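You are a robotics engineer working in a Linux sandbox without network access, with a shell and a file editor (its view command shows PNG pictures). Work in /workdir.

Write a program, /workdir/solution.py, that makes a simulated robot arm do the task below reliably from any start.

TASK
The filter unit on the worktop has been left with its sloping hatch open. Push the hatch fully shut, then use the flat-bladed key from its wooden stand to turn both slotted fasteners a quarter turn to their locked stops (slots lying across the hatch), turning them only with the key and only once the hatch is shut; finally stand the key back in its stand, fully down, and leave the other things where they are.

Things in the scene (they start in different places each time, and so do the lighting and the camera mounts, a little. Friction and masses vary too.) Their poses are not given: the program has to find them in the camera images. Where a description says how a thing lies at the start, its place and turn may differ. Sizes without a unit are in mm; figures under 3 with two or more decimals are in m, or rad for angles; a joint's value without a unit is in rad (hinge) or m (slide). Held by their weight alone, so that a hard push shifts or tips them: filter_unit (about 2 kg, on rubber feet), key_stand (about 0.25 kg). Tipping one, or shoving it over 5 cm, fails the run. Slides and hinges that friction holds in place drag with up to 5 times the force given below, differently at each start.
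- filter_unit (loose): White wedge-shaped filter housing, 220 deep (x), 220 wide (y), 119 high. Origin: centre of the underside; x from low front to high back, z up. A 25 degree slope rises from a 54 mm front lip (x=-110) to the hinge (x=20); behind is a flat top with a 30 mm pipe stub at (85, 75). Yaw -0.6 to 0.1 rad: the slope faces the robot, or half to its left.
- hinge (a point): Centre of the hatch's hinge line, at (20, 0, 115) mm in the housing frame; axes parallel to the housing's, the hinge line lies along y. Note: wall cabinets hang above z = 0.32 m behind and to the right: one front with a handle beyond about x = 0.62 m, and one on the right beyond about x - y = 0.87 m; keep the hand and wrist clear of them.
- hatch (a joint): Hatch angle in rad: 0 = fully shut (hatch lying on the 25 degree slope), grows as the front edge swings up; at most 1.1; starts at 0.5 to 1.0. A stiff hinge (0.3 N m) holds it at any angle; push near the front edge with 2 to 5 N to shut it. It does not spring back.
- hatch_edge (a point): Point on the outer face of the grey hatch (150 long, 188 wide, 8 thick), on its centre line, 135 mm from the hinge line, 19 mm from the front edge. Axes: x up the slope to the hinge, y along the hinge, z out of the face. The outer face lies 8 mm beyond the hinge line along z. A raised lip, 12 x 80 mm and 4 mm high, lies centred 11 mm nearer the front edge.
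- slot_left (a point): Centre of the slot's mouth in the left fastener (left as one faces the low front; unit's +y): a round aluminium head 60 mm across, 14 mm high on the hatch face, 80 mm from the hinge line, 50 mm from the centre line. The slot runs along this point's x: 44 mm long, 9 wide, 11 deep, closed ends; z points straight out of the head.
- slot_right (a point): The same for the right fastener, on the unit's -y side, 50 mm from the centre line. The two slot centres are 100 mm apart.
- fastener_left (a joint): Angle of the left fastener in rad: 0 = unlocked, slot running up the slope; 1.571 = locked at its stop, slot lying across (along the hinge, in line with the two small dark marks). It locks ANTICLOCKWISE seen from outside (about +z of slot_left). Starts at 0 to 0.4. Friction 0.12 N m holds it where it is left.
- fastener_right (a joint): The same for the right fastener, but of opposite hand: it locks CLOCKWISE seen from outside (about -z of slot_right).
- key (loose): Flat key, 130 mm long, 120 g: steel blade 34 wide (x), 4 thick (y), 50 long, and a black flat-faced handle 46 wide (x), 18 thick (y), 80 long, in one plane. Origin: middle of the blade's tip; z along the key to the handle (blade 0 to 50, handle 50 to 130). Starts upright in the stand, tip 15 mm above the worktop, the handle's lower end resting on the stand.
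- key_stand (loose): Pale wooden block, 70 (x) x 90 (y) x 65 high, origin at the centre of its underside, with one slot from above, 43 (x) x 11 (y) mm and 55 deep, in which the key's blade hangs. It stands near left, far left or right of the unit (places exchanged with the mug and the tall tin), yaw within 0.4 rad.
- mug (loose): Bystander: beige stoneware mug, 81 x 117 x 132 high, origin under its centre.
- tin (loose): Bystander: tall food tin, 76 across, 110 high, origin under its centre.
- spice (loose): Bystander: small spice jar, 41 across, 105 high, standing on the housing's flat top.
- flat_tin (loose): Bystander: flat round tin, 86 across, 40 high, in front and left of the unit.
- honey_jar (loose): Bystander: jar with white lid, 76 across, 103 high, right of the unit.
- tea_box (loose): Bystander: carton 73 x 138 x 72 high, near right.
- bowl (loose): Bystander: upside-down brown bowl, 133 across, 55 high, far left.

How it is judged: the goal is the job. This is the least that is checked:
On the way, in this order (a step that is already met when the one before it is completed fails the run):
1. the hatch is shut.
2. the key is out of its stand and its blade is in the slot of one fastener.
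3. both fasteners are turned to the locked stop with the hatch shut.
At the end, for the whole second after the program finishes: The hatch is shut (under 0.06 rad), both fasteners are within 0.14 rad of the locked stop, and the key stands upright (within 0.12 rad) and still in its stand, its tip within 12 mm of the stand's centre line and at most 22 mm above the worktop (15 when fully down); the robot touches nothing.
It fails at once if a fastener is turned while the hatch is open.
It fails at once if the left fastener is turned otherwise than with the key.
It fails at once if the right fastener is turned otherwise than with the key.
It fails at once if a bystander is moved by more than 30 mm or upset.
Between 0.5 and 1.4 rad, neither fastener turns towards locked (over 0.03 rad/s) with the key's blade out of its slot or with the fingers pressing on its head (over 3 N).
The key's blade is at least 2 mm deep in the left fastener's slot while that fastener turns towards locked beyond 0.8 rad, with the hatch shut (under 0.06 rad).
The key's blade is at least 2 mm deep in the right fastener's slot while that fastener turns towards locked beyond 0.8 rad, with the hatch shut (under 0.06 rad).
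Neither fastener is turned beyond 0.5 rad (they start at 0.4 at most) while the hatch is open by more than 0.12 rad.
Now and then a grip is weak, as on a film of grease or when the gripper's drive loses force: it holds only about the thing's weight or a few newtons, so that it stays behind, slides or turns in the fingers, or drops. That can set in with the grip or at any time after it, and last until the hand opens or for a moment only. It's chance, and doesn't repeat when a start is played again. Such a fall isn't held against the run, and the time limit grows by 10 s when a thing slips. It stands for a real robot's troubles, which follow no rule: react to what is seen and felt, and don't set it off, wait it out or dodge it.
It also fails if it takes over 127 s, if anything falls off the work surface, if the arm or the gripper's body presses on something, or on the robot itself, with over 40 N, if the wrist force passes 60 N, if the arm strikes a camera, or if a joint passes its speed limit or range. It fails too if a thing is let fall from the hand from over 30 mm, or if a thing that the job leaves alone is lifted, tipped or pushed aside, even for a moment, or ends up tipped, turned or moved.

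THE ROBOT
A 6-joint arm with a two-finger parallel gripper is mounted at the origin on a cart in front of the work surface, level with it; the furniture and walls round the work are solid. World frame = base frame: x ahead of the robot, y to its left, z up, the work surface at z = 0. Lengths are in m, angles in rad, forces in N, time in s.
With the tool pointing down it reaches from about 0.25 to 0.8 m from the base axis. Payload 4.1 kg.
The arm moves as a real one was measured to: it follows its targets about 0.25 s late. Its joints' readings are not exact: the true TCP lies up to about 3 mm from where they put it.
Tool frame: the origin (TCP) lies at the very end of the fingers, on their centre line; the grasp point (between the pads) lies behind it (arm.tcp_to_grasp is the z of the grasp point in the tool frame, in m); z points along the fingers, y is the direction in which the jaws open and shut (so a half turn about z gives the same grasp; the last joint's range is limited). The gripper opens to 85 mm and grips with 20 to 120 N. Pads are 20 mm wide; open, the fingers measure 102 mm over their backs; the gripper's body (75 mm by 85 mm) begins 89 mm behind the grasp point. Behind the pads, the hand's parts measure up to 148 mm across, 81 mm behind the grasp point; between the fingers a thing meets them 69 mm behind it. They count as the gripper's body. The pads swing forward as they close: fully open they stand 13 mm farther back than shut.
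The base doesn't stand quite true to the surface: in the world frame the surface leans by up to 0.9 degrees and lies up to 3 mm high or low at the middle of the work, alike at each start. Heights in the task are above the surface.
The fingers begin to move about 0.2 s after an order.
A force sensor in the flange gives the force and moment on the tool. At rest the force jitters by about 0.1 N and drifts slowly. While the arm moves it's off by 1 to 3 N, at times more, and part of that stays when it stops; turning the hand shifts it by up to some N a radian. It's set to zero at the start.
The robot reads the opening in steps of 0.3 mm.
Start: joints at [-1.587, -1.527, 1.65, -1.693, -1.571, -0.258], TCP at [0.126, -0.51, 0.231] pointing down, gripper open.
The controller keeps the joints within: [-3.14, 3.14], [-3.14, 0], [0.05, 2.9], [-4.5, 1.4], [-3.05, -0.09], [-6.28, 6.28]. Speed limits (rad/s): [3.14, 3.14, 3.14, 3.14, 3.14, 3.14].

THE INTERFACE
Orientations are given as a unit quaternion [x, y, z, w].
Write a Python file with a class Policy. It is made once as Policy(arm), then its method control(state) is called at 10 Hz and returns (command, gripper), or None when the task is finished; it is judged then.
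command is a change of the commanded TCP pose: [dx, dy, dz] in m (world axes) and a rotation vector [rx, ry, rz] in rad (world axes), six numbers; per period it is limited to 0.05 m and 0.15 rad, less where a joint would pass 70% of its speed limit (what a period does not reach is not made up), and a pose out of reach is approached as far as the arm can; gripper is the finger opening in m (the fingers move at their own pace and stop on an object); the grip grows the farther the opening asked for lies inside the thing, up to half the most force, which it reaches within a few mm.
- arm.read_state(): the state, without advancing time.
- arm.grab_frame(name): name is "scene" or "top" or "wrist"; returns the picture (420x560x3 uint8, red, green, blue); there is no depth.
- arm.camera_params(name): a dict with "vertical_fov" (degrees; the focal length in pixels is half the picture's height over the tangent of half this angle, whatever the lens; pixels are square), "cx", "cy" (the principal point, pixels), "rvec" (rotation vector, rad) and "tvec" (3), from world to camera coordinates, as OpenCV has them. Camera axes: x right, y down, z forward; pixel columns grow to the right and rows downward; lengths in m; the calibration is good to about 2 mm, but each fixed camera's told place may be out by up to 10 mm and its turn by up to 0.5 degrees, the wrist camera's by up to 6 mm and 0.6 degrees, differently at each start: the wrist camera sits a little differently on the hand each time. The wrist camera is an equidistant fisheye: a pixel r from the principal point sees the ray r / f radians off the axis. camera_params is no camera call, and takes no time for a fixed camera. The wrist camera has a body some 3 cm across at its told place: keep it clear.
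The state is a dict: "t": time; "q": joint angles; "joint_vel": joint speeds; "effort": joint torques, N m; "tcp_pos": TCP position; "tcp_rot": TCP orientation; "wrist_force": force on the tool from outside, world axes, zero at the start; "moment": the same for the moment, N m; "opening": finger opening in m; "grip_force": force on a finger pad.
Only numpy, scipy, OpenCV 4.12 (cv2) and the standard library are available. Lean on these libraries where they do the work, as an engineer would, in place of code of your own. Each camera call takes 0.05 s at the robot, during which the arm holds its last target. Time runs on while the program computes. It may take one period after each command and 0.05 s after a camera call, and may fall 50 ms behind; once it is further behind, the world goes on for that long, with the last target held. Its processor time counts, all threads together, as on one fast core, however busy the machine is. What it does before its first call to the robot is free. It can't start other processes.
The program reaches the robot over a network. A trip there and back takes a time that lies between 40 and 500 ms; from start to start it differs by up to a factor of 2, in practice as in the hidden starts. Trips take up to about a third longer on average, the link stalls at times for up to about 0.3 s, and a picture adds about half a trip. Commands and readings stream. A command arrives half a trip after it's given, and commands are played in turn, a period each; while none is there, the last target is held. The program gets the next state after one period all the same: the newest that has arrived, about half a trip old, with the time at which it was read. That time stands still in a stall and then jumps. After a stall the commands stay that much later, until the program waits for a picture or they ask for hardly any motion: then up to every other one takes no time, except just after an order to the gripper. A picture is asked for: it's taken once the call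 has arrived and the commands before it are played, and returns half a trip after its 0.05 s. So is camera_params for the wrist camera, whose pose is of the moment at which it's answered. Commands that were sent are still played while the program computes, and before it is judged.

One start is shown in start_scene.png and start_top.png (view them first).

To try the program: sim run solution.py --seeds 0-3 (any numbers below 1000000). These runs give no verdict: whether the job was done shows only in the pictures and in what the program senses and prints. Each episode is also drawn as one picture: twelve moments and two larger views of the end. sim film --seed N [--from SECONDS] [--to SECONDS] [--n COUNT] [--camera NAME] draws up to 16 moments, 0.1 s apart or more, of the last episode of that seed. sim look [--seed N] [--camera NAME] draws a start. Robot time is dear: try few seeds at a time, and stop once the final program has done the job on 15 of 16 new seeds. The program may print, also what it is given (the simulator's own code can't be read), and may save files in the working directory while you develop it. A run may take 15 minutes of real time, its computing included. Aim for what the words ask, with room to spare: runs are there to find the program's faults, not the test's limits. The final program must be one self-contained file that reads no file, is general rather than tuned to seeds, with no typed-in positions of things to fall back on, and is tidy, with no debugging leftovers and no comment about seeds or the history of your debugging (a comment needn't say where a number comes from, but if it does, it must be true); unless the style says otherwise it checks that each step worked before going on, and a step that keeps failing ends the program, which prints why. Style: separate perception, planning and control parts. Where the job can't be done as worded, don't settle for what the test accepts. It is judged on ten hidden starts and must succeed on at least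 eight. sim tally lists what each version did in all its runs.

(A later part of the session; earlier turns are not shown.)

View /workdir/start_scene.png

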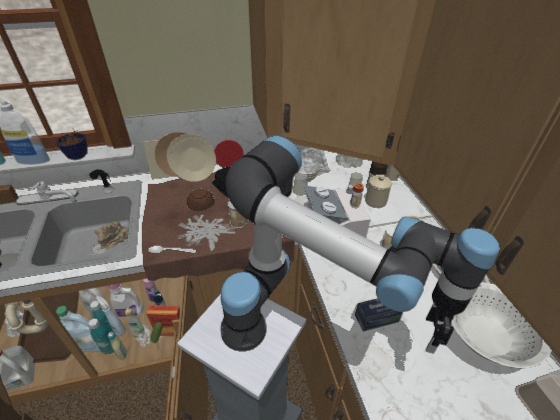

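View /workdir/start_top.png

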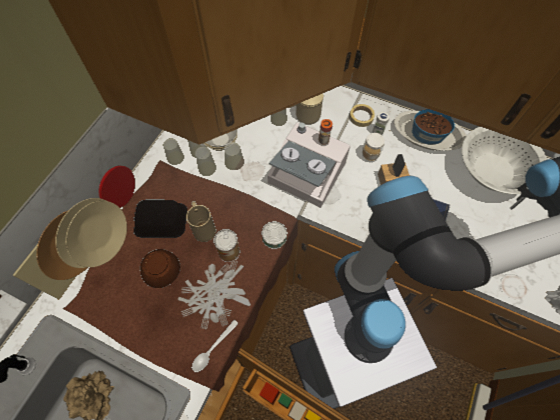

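```bash
cd /workdir; cat > dev/a_head.py <<'E'
"""Shut the filter unit's hatch, lock both fasteners with the key, and stand the key back.

The file has four parts:
  perception  fits edge models of the things, and of the finger pads, to camera pictures;
  planning    turns the fitted poses into tool poses;
  control     streams smooth and force-guarded motions to the arm;
  task        runs the steps in order, checks each one and repeats it if it did not work.
Poses are 4x4 matrices, lengths are in m and angles in rad.
"""
import itertools

import cv2
import numpy as np
from scipy.optimize import least_squares
from scipy.spatial.transform import Rotation

cv2.setNumThreads(1)

# ======================================================================================
# Dimensions and pose helpers
# ======================================================================================

SLOPE = np.radians(25)
HINGE = (0.020, 0.0, 0.115)                 # in the unit's frame
HATCH_BOX = ((-0.154, -0.094, 0.0), (-0.004, 0.094, 0.008))
HEAD_RADIUS = 0.030
SLOT_LENGTH, SLOT_WIDTH, SLOT_DEPTH = 0.044, 0.009, 0.011
LEFT, RIGHT = 1, -1                         # a fastener's side, and the sense in which it locks
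LOCKED = np.pi / 2
BLADE_BOX = ((-0.017, -0.002, 0.0), (0.017, 0.002, 0.050))
HANDLE_BOX = ((-0.023, -0.009, 0.050), (0.023, 0.009, 0.130))
STAND_BOX = ((-0.035, -0.045, 0.0), (0.035, 0.045, 0.065))
KEY_REST_HEIGHT = 0.015                     # of the tip, with the key fully down in its stand
PAD_HALF_WIDTH, PAD_LENGTH = 0.011, 0.0375
FULL_OPENING = 0.085


def shift(x=0.0, y=0.0, z=0.0):
    pose = np.eye(4)
    pose[:3, 3] = x, y, z
    return pose


def turn(x=0.0, y=0.0, z=0.0):
    """The pose that rotates by the rotation vector (x, y, z)."""
    pose = np.eye(4)
    pose[:3, :3] = cv2.Rodrigues(np.array([x, y, z], float))[0]
    return pose


def to_pose(vector):
    return shift(*vector[:3]) @ turn(*vector[3:6])


def inverse(pose):
    return np.linalg.inv(pose)


def transform(pose, points):
    return np.asarray(points) @ pose[:3, :3].T + pose[:3, 3]


def difference(goal, start):
    """Translation and rotation vector from start to goal, in the axes both are given in."""
    rotation = Rotation.from_matrix(goal[:3, :3] @ start[:3, :3].T)
    return np.r_[goal[:3, 3] - start[:3, 3], rotation.as_rotvec()]


def separation(a, b):
    """Distance and angle between two poses."""
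    step = difference(a, b)
    return np.linalg.norm(step[:3]), np.linalg.norm(step[3:])


def pad_tip(opening):
    """Tool z of the finger ends: they swing back on a 57 mm link as the hand opens."""
    return np.sqrt(0.057 ** 2 - (opening / 2 - 0.006) ** 2) - 0.0567


class StepFailed(Exception):
    """A step that cannot be completed; the message says why."""


E
cat > dev/b_perc.py <<'E'
# ======================================================================================
# Perception
# ======================================================================================

BRIGHT_INSIDE, DARK_INSIDE, ANY_CONTRAST = -1, 1, 0


def corners(box):
    return np.array(list(itertools.product(*zip(*box))))


def edge_line(start, end, outward, polarity, spacing, part=0):
    """Samples of a straight edge, as rows of: point, tangent, outward direction, polarity, part."""
    start, end = np.asarray(start, float), np.asarray(end, float)
    length = np.linalg.norm(end - start)
    count = max(2, round(length / spacing))
    points = start + np.outer(np.arange(1, count + 1) / (count + 1), end - start)
    return np.c_[points, np.tile(np.r_[(end - start) / length, outward, polarity, part], (count, 1))]


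def edge_box(box, eye, polarity, spacing, rounding=0.0):
    """Samples of the outline that a box with rounded edges shows to an eye."""
    bounds = np.array(box) + [[rounding], [-rounding]]
    facing = np.array([eye < bounds[0], eye > bounds[1]])
    rows = []
    for along, i, j in itertools.product(range(3), (0, 1), (0, 1)):
        u, v = (along + 1) % 3, (along + 2) % 3
        if facing[i, u] == facing[j, v]:
            continue
        ends = bounds.copy()
        ends[:, u], ends[:, v] = bounds[i, u], bounds[j, v]
        outward = np.zeros(3)
        outward[u], outward[v] = ends[0, v] - eye[v], eye[u] - ends[0, u]
        outward *= np.sign(outward @ (ends[0] - bounds.mean(0))) / np.linalg.norm(outward)
        rows.append(edge_line(*(ends + rounding * outward), outward, polarity, spacing))
    return np.vstack(rows)


class Unknown:
    """A parameter vector x to be fitted, with a Gaussian prior."""

    def __init__(self, mean, sigma):
        self.mean = np.array(mean, float)
        self.sigma = np.array(sigma, float)
        self.x = self.mean.copy()


class Camera(Unknown):
    """Lens and mount of a camera; x is the mount's error, in the camera's own frame."""

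    def __init__(self, name, params, tool):
        self.name = name
        self.on_wrist = name == "wrist"
        super().__init__(np.zeros(6), [0.003 if self.on_wrist else 0.006] * 3 + [0.005] * 3)
        self.half_fov = np.radians(params["vertical_fov"]) / 2
        self.centre = np.array([params["cx"], params["cy"]], np.float32)
        told = inverse(to_pose(np.r_[params["tvec"], params["rvec"]]))
        self.mount = inverse(tool) @ told if self.on_wrist else told


class View:
    """A picture, with the hand's pose and opening at the moment it was taken."""

    def __init__(self, camera, picture, tool, opening):
        self.camera, self.tool, self.opening = camera, tool, opening
        self.told = tool @ camera.mount if camera.on_wrist else camera.mount
        self.height, self.width = picture.shape[:2]
        self.focal = float(self.height / 2 / np.tan(camera.half_fov))
        self.rgb = cv2.GaussianBlur(picture.astype(np.float32), (0, 0), 0.6)
        self.grey = cv2.cvtColor(self.rgb, cv2.COLOR_RGB2GRAY)
        self.warmth = self.rgb[..., 0] - self.rgb[..., 2]
        self.hand = self._hand_mask()

    @property
    def pose(self):
        return self.told @ to_pose(self.camera.x)

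    def eye_in(self, frame):
        return (inverse(frame) @ self.pose)[:3, 3]

    def project(self, points):
        local = transform(inverse(self.pose).astype(points.dtype), points)
        if self.camera.on_wrist:
            radius = np.hypot(local[..., 0], local[..., 1]) + 1e-9
            scale = np.arctan2(radius, local[..., 2]) / radius
        else:
            scale = 1 / local[..., 2]
        return local[..., :2] * (self.focal * scale)[..., None] + self.camera.centre

    def sample(self, image, pixels, outside=0):
        """The image's values at the nearest pixels."""
        u, v = np.moveaxis(np.rint(pixels).astype(int), -1, 0)
        values = image[v.clip(0, self.height - 1), u.clip(0, self.width - 1)]
        values[(u < 3) | (u > self.width - 4) | (v < 3) | (v > self.height - 4)] = outside
        return values

    def cover(self, solids, margin):
        """Mask of the pixels covered by convex solids, each given by its corners."""
        mask = np.zeros((self.height, self.width), np.uint8)
        for points in solids:
            with_midpoints = ((points[:, None] + points) / 2).reshape(-1, 3)
            hull = cv2.convexHull(np.rint(self.project(with_midpoints)).astype(np.int32))
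            cv2.fillConvexPoly(mask, hull, 1)
        return cv2.dilate(mask, np.ones((2 * margin + 1,) * 2, np.uint8))

    def _hand_mask(self):
        gap, tip = self.opening / 2, pad_tip(self.opening)
        pad = corners(((-0.012, gap, tip - 0.045), (0.012, gap + 0.009, tip)))
        link = np.r_[corners(((-0.015, gap, tip - 0.055), (0.015, gap + 0.024, tip - 0.036))),
                     corners(((-0.020, 0.012, -0.125), (0.020, 0.072, -0.088)))]
        palm = corners(((-0.033, -0.043, -0.150), (0.033, 0.043, -0.095)))
        solids = [pad, link, pad * (1, -1, 1), link * (1, -1, 1), palm]
        return self.cover([transform(self.tool, s) for s in solids], 5 if self.camera.on_wrist else 1)


class Model(Unknown):
    """Something whose edges can be found in a picture."""

    channel = "grey"
    noise = 1.5         # pixels; generous, since neighbouring samples err together

    def frames(self, view):
        """World poses of the rigid parts."""
        raise NotImplementedError

    def edges(self, view):
        """Edge samples (see edge_line) in the frames of the parts."""
        raise NotImplementedError

    def hidden(self, view):
        """Mask of the pixels where something else is in front."""
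        return view.hand

    def to_world(self, view, edges):
        frames = np.array(self.frames(view))[edges[:, 10].astype(int)]
        vectors = np.einsum("nij,nkj->kni", frames[:, :3, :3], edges[:, :9].reshape(-1, 3, 3))
        return vectors[0] + frames[:, :3, 3], vectors[1], vectors[2]


class Pads(Model):
    """The black inner faces of the pads, which tie the wrist camera to the hand.

    x is the error in the pads' half gap and in their reach.
    """

    noise = 1.0

    def __init__(self):
        super().__init__([0, 0], [0.0002, 0.0003])

    def frames(self, view):
        gap, tip = view.opening / 2 + self.x[0], pad_tip(view.opening) + self.x[1]
        return [view.tool @ shift(0, side * gap, tip) for side in (1, -1)]

    def edges(self, view):
        w, back = PAD_HALF_WIDTH, 0.003 - PAD_LENGTH
        lines = (((w, 0, -0.003), (w, 0, back), (1, 0, 0)), ((-w, 0, -0.003), (-w, 0, back), (-1, 0, 0)),
                 ((-w, 0, 0), (0.6 * w, 0, 0), (0, 0, 1)))
        return np.vstack([edge_line(*line, DARK_INSIDE, 0.004, part) for line in lines for part in (0, 1)])

    def hidden(self, view):
        return np.zeros_like(view.hand)


class Unit(Model):
    """The filter unit. x: position, roll, pitch, yaw, hatch angle, left and right fastener angle."""

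    HATCH = 6
    FASTENER = {LEFT: 7, RIGHT: 8}

    def __init__(self, x=0.0, y=0.0, yaw=0.0, hatch=0.0):
        super().__init__([x, y, 0, 0, 0, yaw, hatch, 0.2, 0.2], [1, 1, 0.004, 0.01, 0.01, 1, 1, 3, 3])

    @property
    def hatch_angle(self):
        return self.x[self.HATCH]

    def fastener_angle(self, side):
        return self.x[self.FASTENER[side]]

    def body(self):
        return shift(*self.x[:3]) @ turn(*self.x[3:5]) @ turn(z=self.x[5])

    def hatch(self, angle=None):
        """Frame of the hatch, on the hinge line: x up the slope, z out of the face."""
        return self.body() @ shift(*HINGE) @ turn(y=(self.hatch_angle if angle is None else angle) - SLOPE)

    def slot(self, side, angle=None):
        angle = self.fastener_angle(side) if angle is None else angle
        return self.hatch() @ shift(-0.080, side * 0.050, 0.022) @ turn(z=side * angle)

    def frames(self, view):
        return [self.hatch(), self.slot(LEFT), self.slot(RIGHT)]

    def edges(self, view):
        frames = self.frames(view)
        rows = [edge_box(HATCH_BOX, view.eye_in(frames[0]), ANY_CONTRAST, 0.010, 0.001)]
        angles = np.linspace(0, 2 * np.pi, 40, endpoint=False)
        radial = np.c_[np.cos(angles), np.sin(angles), 0 * angles]
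        a, b = SLOT_LENGTH / 2, SLOT_WIDTH / 2
        for part in (1, 2):
            # Where the knurled side of the head shows, its rim has no dependable contrast.
            rim = radial[radial @ view.eye_in(frames[part]) < HEAD_RADIUS + 0.015]
            rows.append(np.c_[HEAD_RADIUS * rim, np.cross((0, 0, 1), rim), rim,
                              np.tile((BRIGHT_INSIDE, part), (len(rim), 1))])
            for s in (1, -1):
                rows.append(edge_line((-a, s * b, 0), (a, s * b, 0), (0, s, 0), DARK_INSIDE, 0.004, part))
                rows.append(edge_line((s * a, -b, 0), (s * a, b, 0), (s, 0, 0), DARK_INSIDE, 0.004, part))
        return np.vstack(rows)

    def read_slots(self, view, sides=(LEFT, RIGHT)):
        """Set the fastener angles to where a dark bar stands out most from the head."""
        angles = np.arange(-0.1, LOCKED + 0.12, 0.03)
        strips = np.array([[(x, y, 0) for x in np.linspace(-0.019, 0.019, 16)]
                           for y in (-0.0075, -0.0025, 0, 0.0025, 0.0075)])
        for side in sides:
            pixels = view.project(np.array([transform(self.slot(side, a), strips) for a in angles]))
            level = np.log(view.sample(view.grey, pixels) + 10)
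            contrast = (level[:, [0, 4]].min(1) - level[:, 1:4].mean(1)).clip(-0.3, 0.5)
            seen = view.sample(view.hand, pixels, 1).max(1) == 0
            self.x[self.FASTENER[side]] = angles[np.argmax((contrast * seen).sum(1))]


class Stand(Model):
    """The wooden block. x: position, roll, pitch, yaw."""

    channel = "warmth"

    def __init__(self, x=0.0, y=0.0, yaw=0.0):
        super().__init__([x, y, 0, 0, 0, yaw], [1, 1, 0.005, 0.01, 0.01, 1])

    def body(self):
        return shift(*self.x[:3]) @ turn(*self.x[3:5]) @ turn(z=self.x[5])

    def seat(self):
        """Pose of the key when it is fully down in the middle of the slot."""
        return self.body() @ shift(z=KEY_REST_HEIGHT)

    def frames(self, view):
        return [self.body()]

    def edges(self, view):
        return edge_box(STAND_BOX, view.eye_in(self.body()), BRIGHT_INSIDE, 0.007, 0.0005)

    def hidden(self, view):
        return view.hand | view.cover([transform(self.seat(), corners(HANDLE_BOX))], 3)


class LooseKey(Model):
    """The key's handle, out of the hand. x: its offset from a guess, about the handle's middle."""

    MIDDLE = shift(z=0.090)

    def __init__(self, guess, sigma):
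        super().__init__(np.zeros(6), sigma)
        self.guess = guess

    def body(self):
        return self.guess @ self.MIDDLE @ to_pose(self.x) @ inverse(self.MIDDLE)

    def frames(self, view):
        return [self.body()]

    def edges(self, view):
        return edge_box(HANDLE_BOX, view.eye_in(self.body()), DARK_INSIDE, 0.005, 0.003)


class EdgeMatch:
    """The picture's edges that lie within reach (pixels) of a model's projected edges."""

    STEP = 0.5

    def __init__(self, view, model, reach):
        self.view, self.model = view, model
        edges = model.edges(view)
        points, tangents, outwards = model.to_world(view, edges)
        pixels = view.project(points)
        along = view.project(points + 1e-3 * tangents) - pixels
        along /= np.linalg.norm(along, axis=1, keepdims=True) + 1e-12
        normals = along[:, ::-1] * (1, -1)
        normals *= np.sign(np.sum(normals * (view.project(points + 1e-3 * outwards) - pixels), 1))[:, None]

        offsets = np.arange(-reach - 1.5, reach + 1.6, self.STEP)
        grid = pixels[:, None] + offsets[:, None] * normals[:, None]
        image = getattr(view, model.channel)
        profile = np.mean([cv2.remap(image, (grid + k * along[:, None]).astype(np.float32), None,
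                                     cv2.INTER_LINEAR, borderMode=cv2.BORDER_REPLICATE) for k in (-1, 0, 1)], 0)
        rise = profile[:, 4:] - profile[:, :-4]
        rise = np.where(edges[:, 9:10] == ANY_CONTRAST, np.abs(rise), rise * edges[:, 9:10])
        contrast = (rise / (np.abs(profile[:, 2:-2]) + 15))[:, 1:-1]
        before, peak, after = rise[:, :-2], rise[:, 1:-1], rise[:, 2:]
        offsets = offsets[3:-3]
        merit = (np.sqrt(contrast.clip(0, 0.6)) * np.exp(-(offsets / reach) ** 2)
                 * ((peak >= before) & (peak > after) & (contrast > 0.07) & (peak > 4)))
        best = np.arange(len(edges)), merit.argmax(1)
        bend = np.minimum(before[best] - 2 * peak[best] + after[best], -1e-6)
        found = offsets[best[1]] + self.STEP * (before[best] - after[best]) / (2 * bend)

        visible = view.sample(model.hidden(view), pixels, 1) == 0
        keep = visible & (merit[best] > 0)
        self.expected = max(visible.sum(), len(edges) / 2)
        self.edges, self.normals = edges[keep], normals[keep]
        self.targets = (pixels + found[:, None] * normals)[keep]

    def errors(self):
        points = self.model.to_world(self.view, self.edges)[0]
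        return np.sum((self.view.project(points) - self.targets) * self.normals, 1)


def support(view, model):
    """The share of a model's visible edges that the picture bears out."""
    match = EdgeMatch(view, model, 2)
    return np.sum(np.abs(match.errors()) < 1.2) / match.expected


def fit(sightings, unknowns, reaches=(6, 4, 2, 2)):
    """Adjust the unknowns until the edges of each (view, model) pair lie on those of the picture."""
    splits = np.cumsum([len(u.x) for u in unknowns])[:-1]

    def assign(vector):
        for unknown, part in zip(unknowns, np.split(vector.copy(), splits)):
            unknown.x = part

    def residuals(vector, matches, weights):
        assign(vector)
        return np.concatenate([m.errors() * w for m, w in zip(matches, weights)]
                              + [(u.x - u.mean) / u.sigma for u in unknowns])

    for reach in reaches:
        matches = [EdgeMatch(view, model, reach) for view, model in sightings]
        weights = [1 / (m.model.noise * np.hypot(1, m.errors() / (0.35 * reach))) for m in matches]
        start = np.concatenate([u.x for u in unknowns])
        solution = least_squares(lambda step: residuals(start + step, matches, weights),
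                                 np.zeros_like(start), max_nfev=2)
        assign(start + solution.x)


def edge_scores(view, model, places, tolerance, stride):
    """How well a model's edges meet edges of the same direction, with it moved to each (x, y)."""
    image = cv2.GaussianBlur(getattr(view, model.channel), (0, 0), 1.0)
    gradient = np.dstack([cv2.Sobel(image, -1, 1, 0), cv2.Sobel(image, -1, 0, 1)]) / (np.abs(image) + 15)[..., None]
    return gradient
E
python3 - <<'E'
s=open('/workdir/dev/b_perc.py').read()
s=s[:s.index('def edge_scores')]+'''class EdgeSearch:
    """Scores many placements of a model at once, by whether edges of the right direction lie near."""

    BINS = 12

    def __init__(self, view, channel, tolerance):
        self.view = view
        image = cv2.GaussianBlur(getattr(view, channel), (0, 0), 1.2)
        size, direction = cv2.cartToPolar(cv2.Sobel(image, -1, 1, 0), cv2.Sobel(image, -1, 0, 1))
        strength = (2 * size / (np.abs(image) + 30)).clip(0, 1)
        disc = cv2.getStructuringElement(cv2.MORPH_ELLIPSE, (2 * tolerance + 1,) * 2)
        maps = [cv2.dilate(strength * np.square(np.square(np.square(np.sin(direction - a)))), disc)
                for a in np.arange(self.BINS, dtype=np.float32) * np.float32(np.pi / self.BINS)]
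        self.maps = np.array([cv2.GaussianBlur(m, (0, 0), tolerance / 2) for m in maps])
        self.maps -= 0.7 * self.maps.mean(0)        # clutter has edges of every direction
        self.maps[:, view.hand > 0] = 0.1
        self.maps[:, [0, -1]] = self.maps[:, :, [0, -1]] = 0

    def scores(self, model, places, stride):
        """One score for each (x, y) that the model is moved to, from every stride-th edge sample."""
        view = self.view
        points, tangents, _ = model.to_world(view, model.edges(view)[::stride])
        moves = np.c_[places - model.x[:2], np.zeros(len(places))]
        points = (points + moves[:, None]).astype(np.float32)
        pixels = view.project(points)
        along = view.project(points + (2e-3 * tangents).astype(np.float32)) - pixels
        bins = np.rint(np.arctan2(along[..., 1], along[..., 0]) * (self.BINS / np.pi)).astype(int) % self.BINS
        u, v = np.moveaxis(np.rint(pixels).astype(int), -1, 0)
        return self.maps[bins, v.clip(0, view.height - 1), u.clip(0, view.width - 1)].mean(1)


def grid(x_range, y_range, step):
    return np.mgrid[x_range[0]:x_range[1]:step, y_range[0]:y_range[1]:step].reshape(2, -1).T


def find_unit(view):
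    """Search the worktop ahead of the robot for the open unit; None if it is not there."""
    search = EdgeSearch(view, Unit.channel, 5)
    places = grid((0.45, 0.85), (-0.30, 0.25), 0.014)
    guesses = []
    for yaw, hatch in itertools.product(np.arange(-0.65, 0.2, 0.1), np.arange(0.5, 1.05, 0.125)):
        scores = search.scores(Unit(*places.mean(0), yaw, hatch), places, 3)
        guesses.append((scores.max(), *places[scores.argmax()], yaw, hatch))
    best, best_support = None, 0.45
    for guess in sorted(guesses, reverse=True)[:6]:
        unit = Unit(*guess[1:])
        fit([(view, unit)], [unit], (9, 6, 4))
        unit.read_slots(view)
        fit([(view, unit)], [unit], (4, 2))
        share = support(view, unit)
        if share > best_support:
            best, best_support = unit, share
        if share > 0.8:
            break
    return best


def find_stand(view):
    """Search the arm's reach for a wood-coloured block with a black handle on it; None if there is none."""
    red, green, blue = np.moveaxis(view.rgb + 1, -1, 0)
    wood = ((red > 45) & (green > 0.58 * red) & (green < 0.95 * red) & (blue < 0.68 * red)).astype(np.float32)
    dark = (view.rgb.max(2) < 0.45 * np.percentile(view.grey, 85)).astype(np.float32)
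    places = grid((0.15, 0.80), (-0.65, 0.65), 0.006)

    def share(image, points):
        pixels = view.project(np.array(points) + np.c_[places, np.zeros(len(places))][:, None])
        return view.sample(image * (view.hand == 0), pixels).mean(1)

    block = [(x, y, z) for x in (-0.02, 0, 0.02) for y in (-0.03, 0.03) for z in (0.035, 0.065)]
    handle = [(x, 0, z) for x in (-0.012, 0.012) for z in (0.080, 0.105, 0.135)]
    likeness = share(wood, block) * share(dark, handle)
    places = places[np.argsort(-likeness)[:min(300, np.sum(likeness > 0.3))]]
    if len(places) == 0:
        return None
    search = EdgeSearch(view, Stand.channel, 3)
    guesses = []
    for yaw in np.arange(-0.6, 0.61, 0.15):
        scores = search.scores(Stand(*places[0], yaw), places, 1)
        guesses.append((scores.max(), *places[scores.argmax()], yaw))
    stands = [Stand(*guess[1:]) for guess in sorted(guesses, reverse=True)[:3]]
    for stand in stands:
        fit([(view, stand)], [stand], (7, 4, 2))
    best = max(stands, key=lambda stand: support(view, stand))
    return best if support(view, best) > 0.6 else None


'''
open('/workdir/dev/b_perc.py','w').write(s)
E
cat > dev/viz.py <<'E'
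def draw(view,models,k=2,mask=True):
    im=cv2.resize((255*(view.rgb[...,::-1].clip(0,255)/255)**.7).astype('u1'),None,fx=k,fy=k,interpolation=cv2.INTER_CUBIC)
    if mask:
        cs,_=cv2.findContours(cv2.resize(view.hand,None,fx=k,fy=k),cv2.RETR_LIST,cv2.CHAIN_APPROX_NONE); cv2.drawContours(im,cs,-1,(255,0,0),1)
    for m in models:
        if m is None: continue
        for p in view.project(m.to_world(view,m.edges(view))[0]):
            cv2.circle(im,tuple(np.rint(((p+.5)*k-.5)*8).astype(int).tolist()),10,(0,0,255),-1,cv2.LINE_AA,3)
    return im
E
cat > dev/t1.py <<'E'
import pickle,time
for f in 'a_head b_perc viz'.split(): exec(open(f'dev/{f}.py').read())
np.set_printoptions(precision=2,suppress=True,linewidth=160)
rows=[]
for s in (0,7,20,28,35):
    D,L=pickle.load(open(f'data/s{s}.pkl','rb'))
    def T(st):
        t=shift(*st['tcp_pos']);t[:3,:3]=Rotation.from_quat(st['tcp_rot']).as_matrix();return t
    cam=Camera('wrist',D[1]['par'],T(D[1]['st']))
    mk=lambda d:View(cam,d['im'],inverse(to_pose(np.r_[d['par']['tvec'],d['par']['rvec']]))@inverse(cam.mount),d['st']['opening'])
    V=[mk(D[i]) for i in (2,3,6,7)]
    pads=Pads();t=time.process_time()
    fit([(v,pads) for v in V[:2]],[cam,pads],(14,10,6,3,2))
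    print(s,'pads',cam.x*1e3,pads.x*1e3,[support(v,pads).round(2) for v in V],time.process_time()-t)
    V=[mk(D[i]) for i in (2,3,6,7)]
    t=time.process_time();u=find_unit(V[1]);print(' unit',u.x*1e3,support(V[1],u),time.process_time()-t)
    for v in V[::-1]:
        t=time.process_time();st=find_stand(v);print(' stand',st and (st.x*1e3,support(v,st)),time.process_time()-t)
    t=time.process_time()
    cam.x*=0
    fit([(v,m) for v in V for m in (u,st)],[cam,u,st],(10,8,6,4,2,2));print(' BA',cam.x*1e3,'\n',u.x*1e3,st.x*1e3,np.array([support(v,m) for m in (u,st) for v in V]),time.process_time()-t)
    for v in V[1],V[3]:
        m=EdgeMatch(v,pads,4);print('  paderr',m.errors().round(1))
    k=LooseKey(st.seat(),[.003,.003,.002,.03,.03,.1]);fit([(v,k) for v in V],[k]);print(' key',k.x*1e3,np.array([support(v,k) for v in V]))
    rows.append(np.hstack([draw(v,[pads,u,st,k]) for v in (V[1],V[3])]))
cv2.imwrite('/tmp/a.png',np.vstack(rows[1:3]))
E
OMP_NUM_THREADS=1 python3 dev/t1.py
```

View /tmp/a.png

```text
0 pads [-2.69 -3.01  1.69  2.01  2.16  3.72] [ 0.03 -0.02] [np.float64(0.98), np.float64(1.0), np.float64(1.0), np.float64(0.6)] 0.023681308000000012
 unit [ 607.38  -47.45    3.54   -7.03    5.08 -678.27  649.32   41.13  398.88] 0.8165680473372781 0.34223319199999996
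 stand (array([ 444.63, -327.86,    1.19,   -2.21,    0.84,  -60.26]), np.float64(0.9824561403508771)) 0.09850308799999996
 stand (array([ 444.43, -330.59,    2.32,   -0.01,    0.97,  -36.53]), np.float64(0.94)) 0.09437394600000004
 stand (array([ 444.2 , -326.3 ,   -1.63,   -0.11,   -4.04,  -42.5 ]), np.float64(1.0)) 0.09140318599999997
 stand (array([ 443.72, -323.18,   -0.21,   -0.32,   -0.99,  -53.54]), np.float64(1.0)) 0.09361526600000003
 BA [-2.79 -5.19  3.48  0.57  6.29  6.61] 
 [ 607.77  -48.95    1.86   -9.75    7.51 -675.11  679.37   48.    401.65] [ 444.12 -325.9     0.99   -4.83   -4.59  -52.43] [0.84 0.78 0.78 0.81 1.   0.96 1.   0.98] 0.36930880199999994
  paderr [-2.  -2.  -2.2 -2.3 -2.2 -2.3 -2.4 -2.4 -0.7 -0.5 -0.6 -0.6 -0.7 -0.6 -0.6 -0.5  1.8  1.9  1.7  1.8  2.   2.   1.9  2.1  0.5  0.5  0.5  0.5  0.5  0.7  0.4
  0.6 -0.  -0.1  0.2  0.  -1.6 -1.5 -1.6 -1.9]
  paderr [-3.  -3.  -2.8 -3.1 -3.1 -3.3 -3.3 -3.2 -1.  -0.9 -1.  -1.  -0.9 -0.7 -1.  -0.9  0.9  1.   0.9  1.3  1.1  1.1  1.2  1.3 -0.8 -0.7 -0.5 -0.6 -0.8 -0.4 -0.4
 -0.6  0.5  0.4  0.4  0.5 -1.1 -0.9 -0.9 -1. ]
 key [ -0.42   0.4    0.2  -14.61 -12.88 -39.01] [0.96 1.   1.   1.  ]
7 pads [ 0.33 -0.46  2.03  0.91  1.93  1.15] [ 0.07 -0.02] [np.float64(1.0), np.float64(1.0), np.float64(1.0), np.float64(0.6)] 0.02279300899999992
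 unit [ 576.61  -58.43   -2.64   -2.52    1.5  -428.97  981.51   27.06  216.84] 0.8588957055214724 0.40997961800000016
 stand (array([ 429.81, -212.73,    0.  ,   -1.19,   -0.95, -176.2 ]), np.float64(1.0)) 0.09286248600000002
 stand None 0.08869580399999988
 stand None 0.09083329499999993
 stand (array([ 425.04, -211.61,   -1.5 ,   -1.37,   -0.76, -168.13]), np.float64(0.9318181818181818)) 0.08948333400000008
 BA [ 1.13 -1.49  2.44  4.59 -1.39  6.19] 
 [ 578.    -59.38    0.45   -5.59    2.58 -441.07  967.23   32.71  202.45] [ 427.97 -212.81    1.8     2.7    -4.5  -173.51] [0.8  0.94 0.92 0.78 0.91 0.28 0.96 1.  ] 0.36140485899999986
  paderr [-1.5 -1.4 -1.4 -1.5 -1.4 -1.7 -1.6 -1.4 -1.4 -1.5 -1.5 -1.5 -1.5 -1.6 -1.6 -1.6  0.8  1.   0.9  1.   0.9  0.9  1.   1.   1.4  1.7  1.9  1.9  2.   1.8  1.9
  1.9 -0.5 -0.2 -0.4 -0.2 -0.1 -0.4 -0.1 -0.3]
  paderr [-2.1 -2.  -2.  -2.  -2.1 -2.  -2.1 -2.1 -2.1 -1.9 -2.  -1.8 -2.  -2.1 -2.1 -2.1 -0.1 -0.2 -0.1 -0.2 -0.3 -0.4 -0.4 -0.1  0.2  0.5  0.5  0.6  0.6  0.4  0.6
  0.4 -0.5 -0.5 -0.4 -0.5 -0.3 -0.1  0.  -0.1]
 key [-0.75  0.43 -0.57 -5.02 -9.32 33.61] [1.   1.   0.96 0.96]
20 pads [-1.61 -0.22  3.05  0.97  2.8   0.23] [ 0.05 -0.03] [np.float64(1.0), np.float64(1.0), np.float64(1.0), np.float64(0.7)] 0.022831378999999874
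 unit [ 580.55  -35.82    0.38   -1.74    0.37 -244.42  714.82  356.1   331.31] 0.8611111111111112 0.34255253099999994
 stand (array([ 461.82, -305.53,    2.06,   -1.1 ,   -0.84,  230.81]), np.float64(1.0)) 0.09146549500000001
 stand (array([ 461.83, -308.2 ,    2.73,    0.23,   -1.22,  227.13]), np.float64(1.0)) 0.09382152599999971
 stand (array([ 457.71, -305.22,    0.12,    0.02,    0.17,  230.59]), np.float64(1.0)) 0.08945570500000022
 stand (array([ 458.17, -302.66,   -0.86,   -3.56,    0.03,  234.98]), np.float64(1.0)) 0.09244392499999998
 BA [-0.96 -1.52  4.64  3.83  2.12  4.38] 
 [ 581.9   -36.49    2.23   -1.34    0.03 -244.11  720.07  360.92  353.98] [ 459.89 -304.49    1.74   -5.63   -6.32  228.69] [0.73 0.87 0.83 0.52 1.   1.   1.   1.  ] 0.3583289380000001
  paderr [-2.1 -2.  -2.2 -2.2 -2.2 -2.2 -2.2 -2.2 -0.6 -0.5 -0.5 -0.7 -0.7 -0.7 -0.7 -0.8  1.1  1.1  1.3  1.2  1.2  1.4  1.4  1.3  0.5  1.2  1.4  1.2  1.1  1.   1.1
  1.2 -0.5 -0.2 -0.4 -0.6 -1.2 -1.2 -1.2 -1.4]
  paderr [-2.  -2.3 -2.3 -2.2 -2.2 -2.9 -3.3 -3.1 -1.4 -1.5 -1.5 -1.6 -1.5 -1.6 -1.6 -1.8  0.1  0.2  0.3  0.3  0.3  0.3  0.3  0.5 -0.1 -0.2 -0.1 -0.1 -0.4 -0.6 -0.4
 -0.6 -0.1 -0.1 -0.2 -0.1 -0.6 -0.6 -0.8 -0.8]
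 key [ -0.06   0.29  -0.13 -11.28  -5.76 -33.69] [1.   1.   0.98 0.96]
28 pads [ 1.28  3.22 -0.63 -2.02  1.92 -0.83] [0.03 0.01] [np.float64(1.0), np.float64(1.0), np.float64(1.0), np.float64(0.6)] 0.022682367999999897
Traceback (most recent call last):
  File "/workdir/dev/t1.py", line 16, in <module>
    t=time.process_time();u=find_unit(V[1]);print(' unit',u.x*1e3,support(V[1],u),time.process_time()-t)
                                                          ^^^
AttributeError: 'NoneType' object has no attribute 'x'
```

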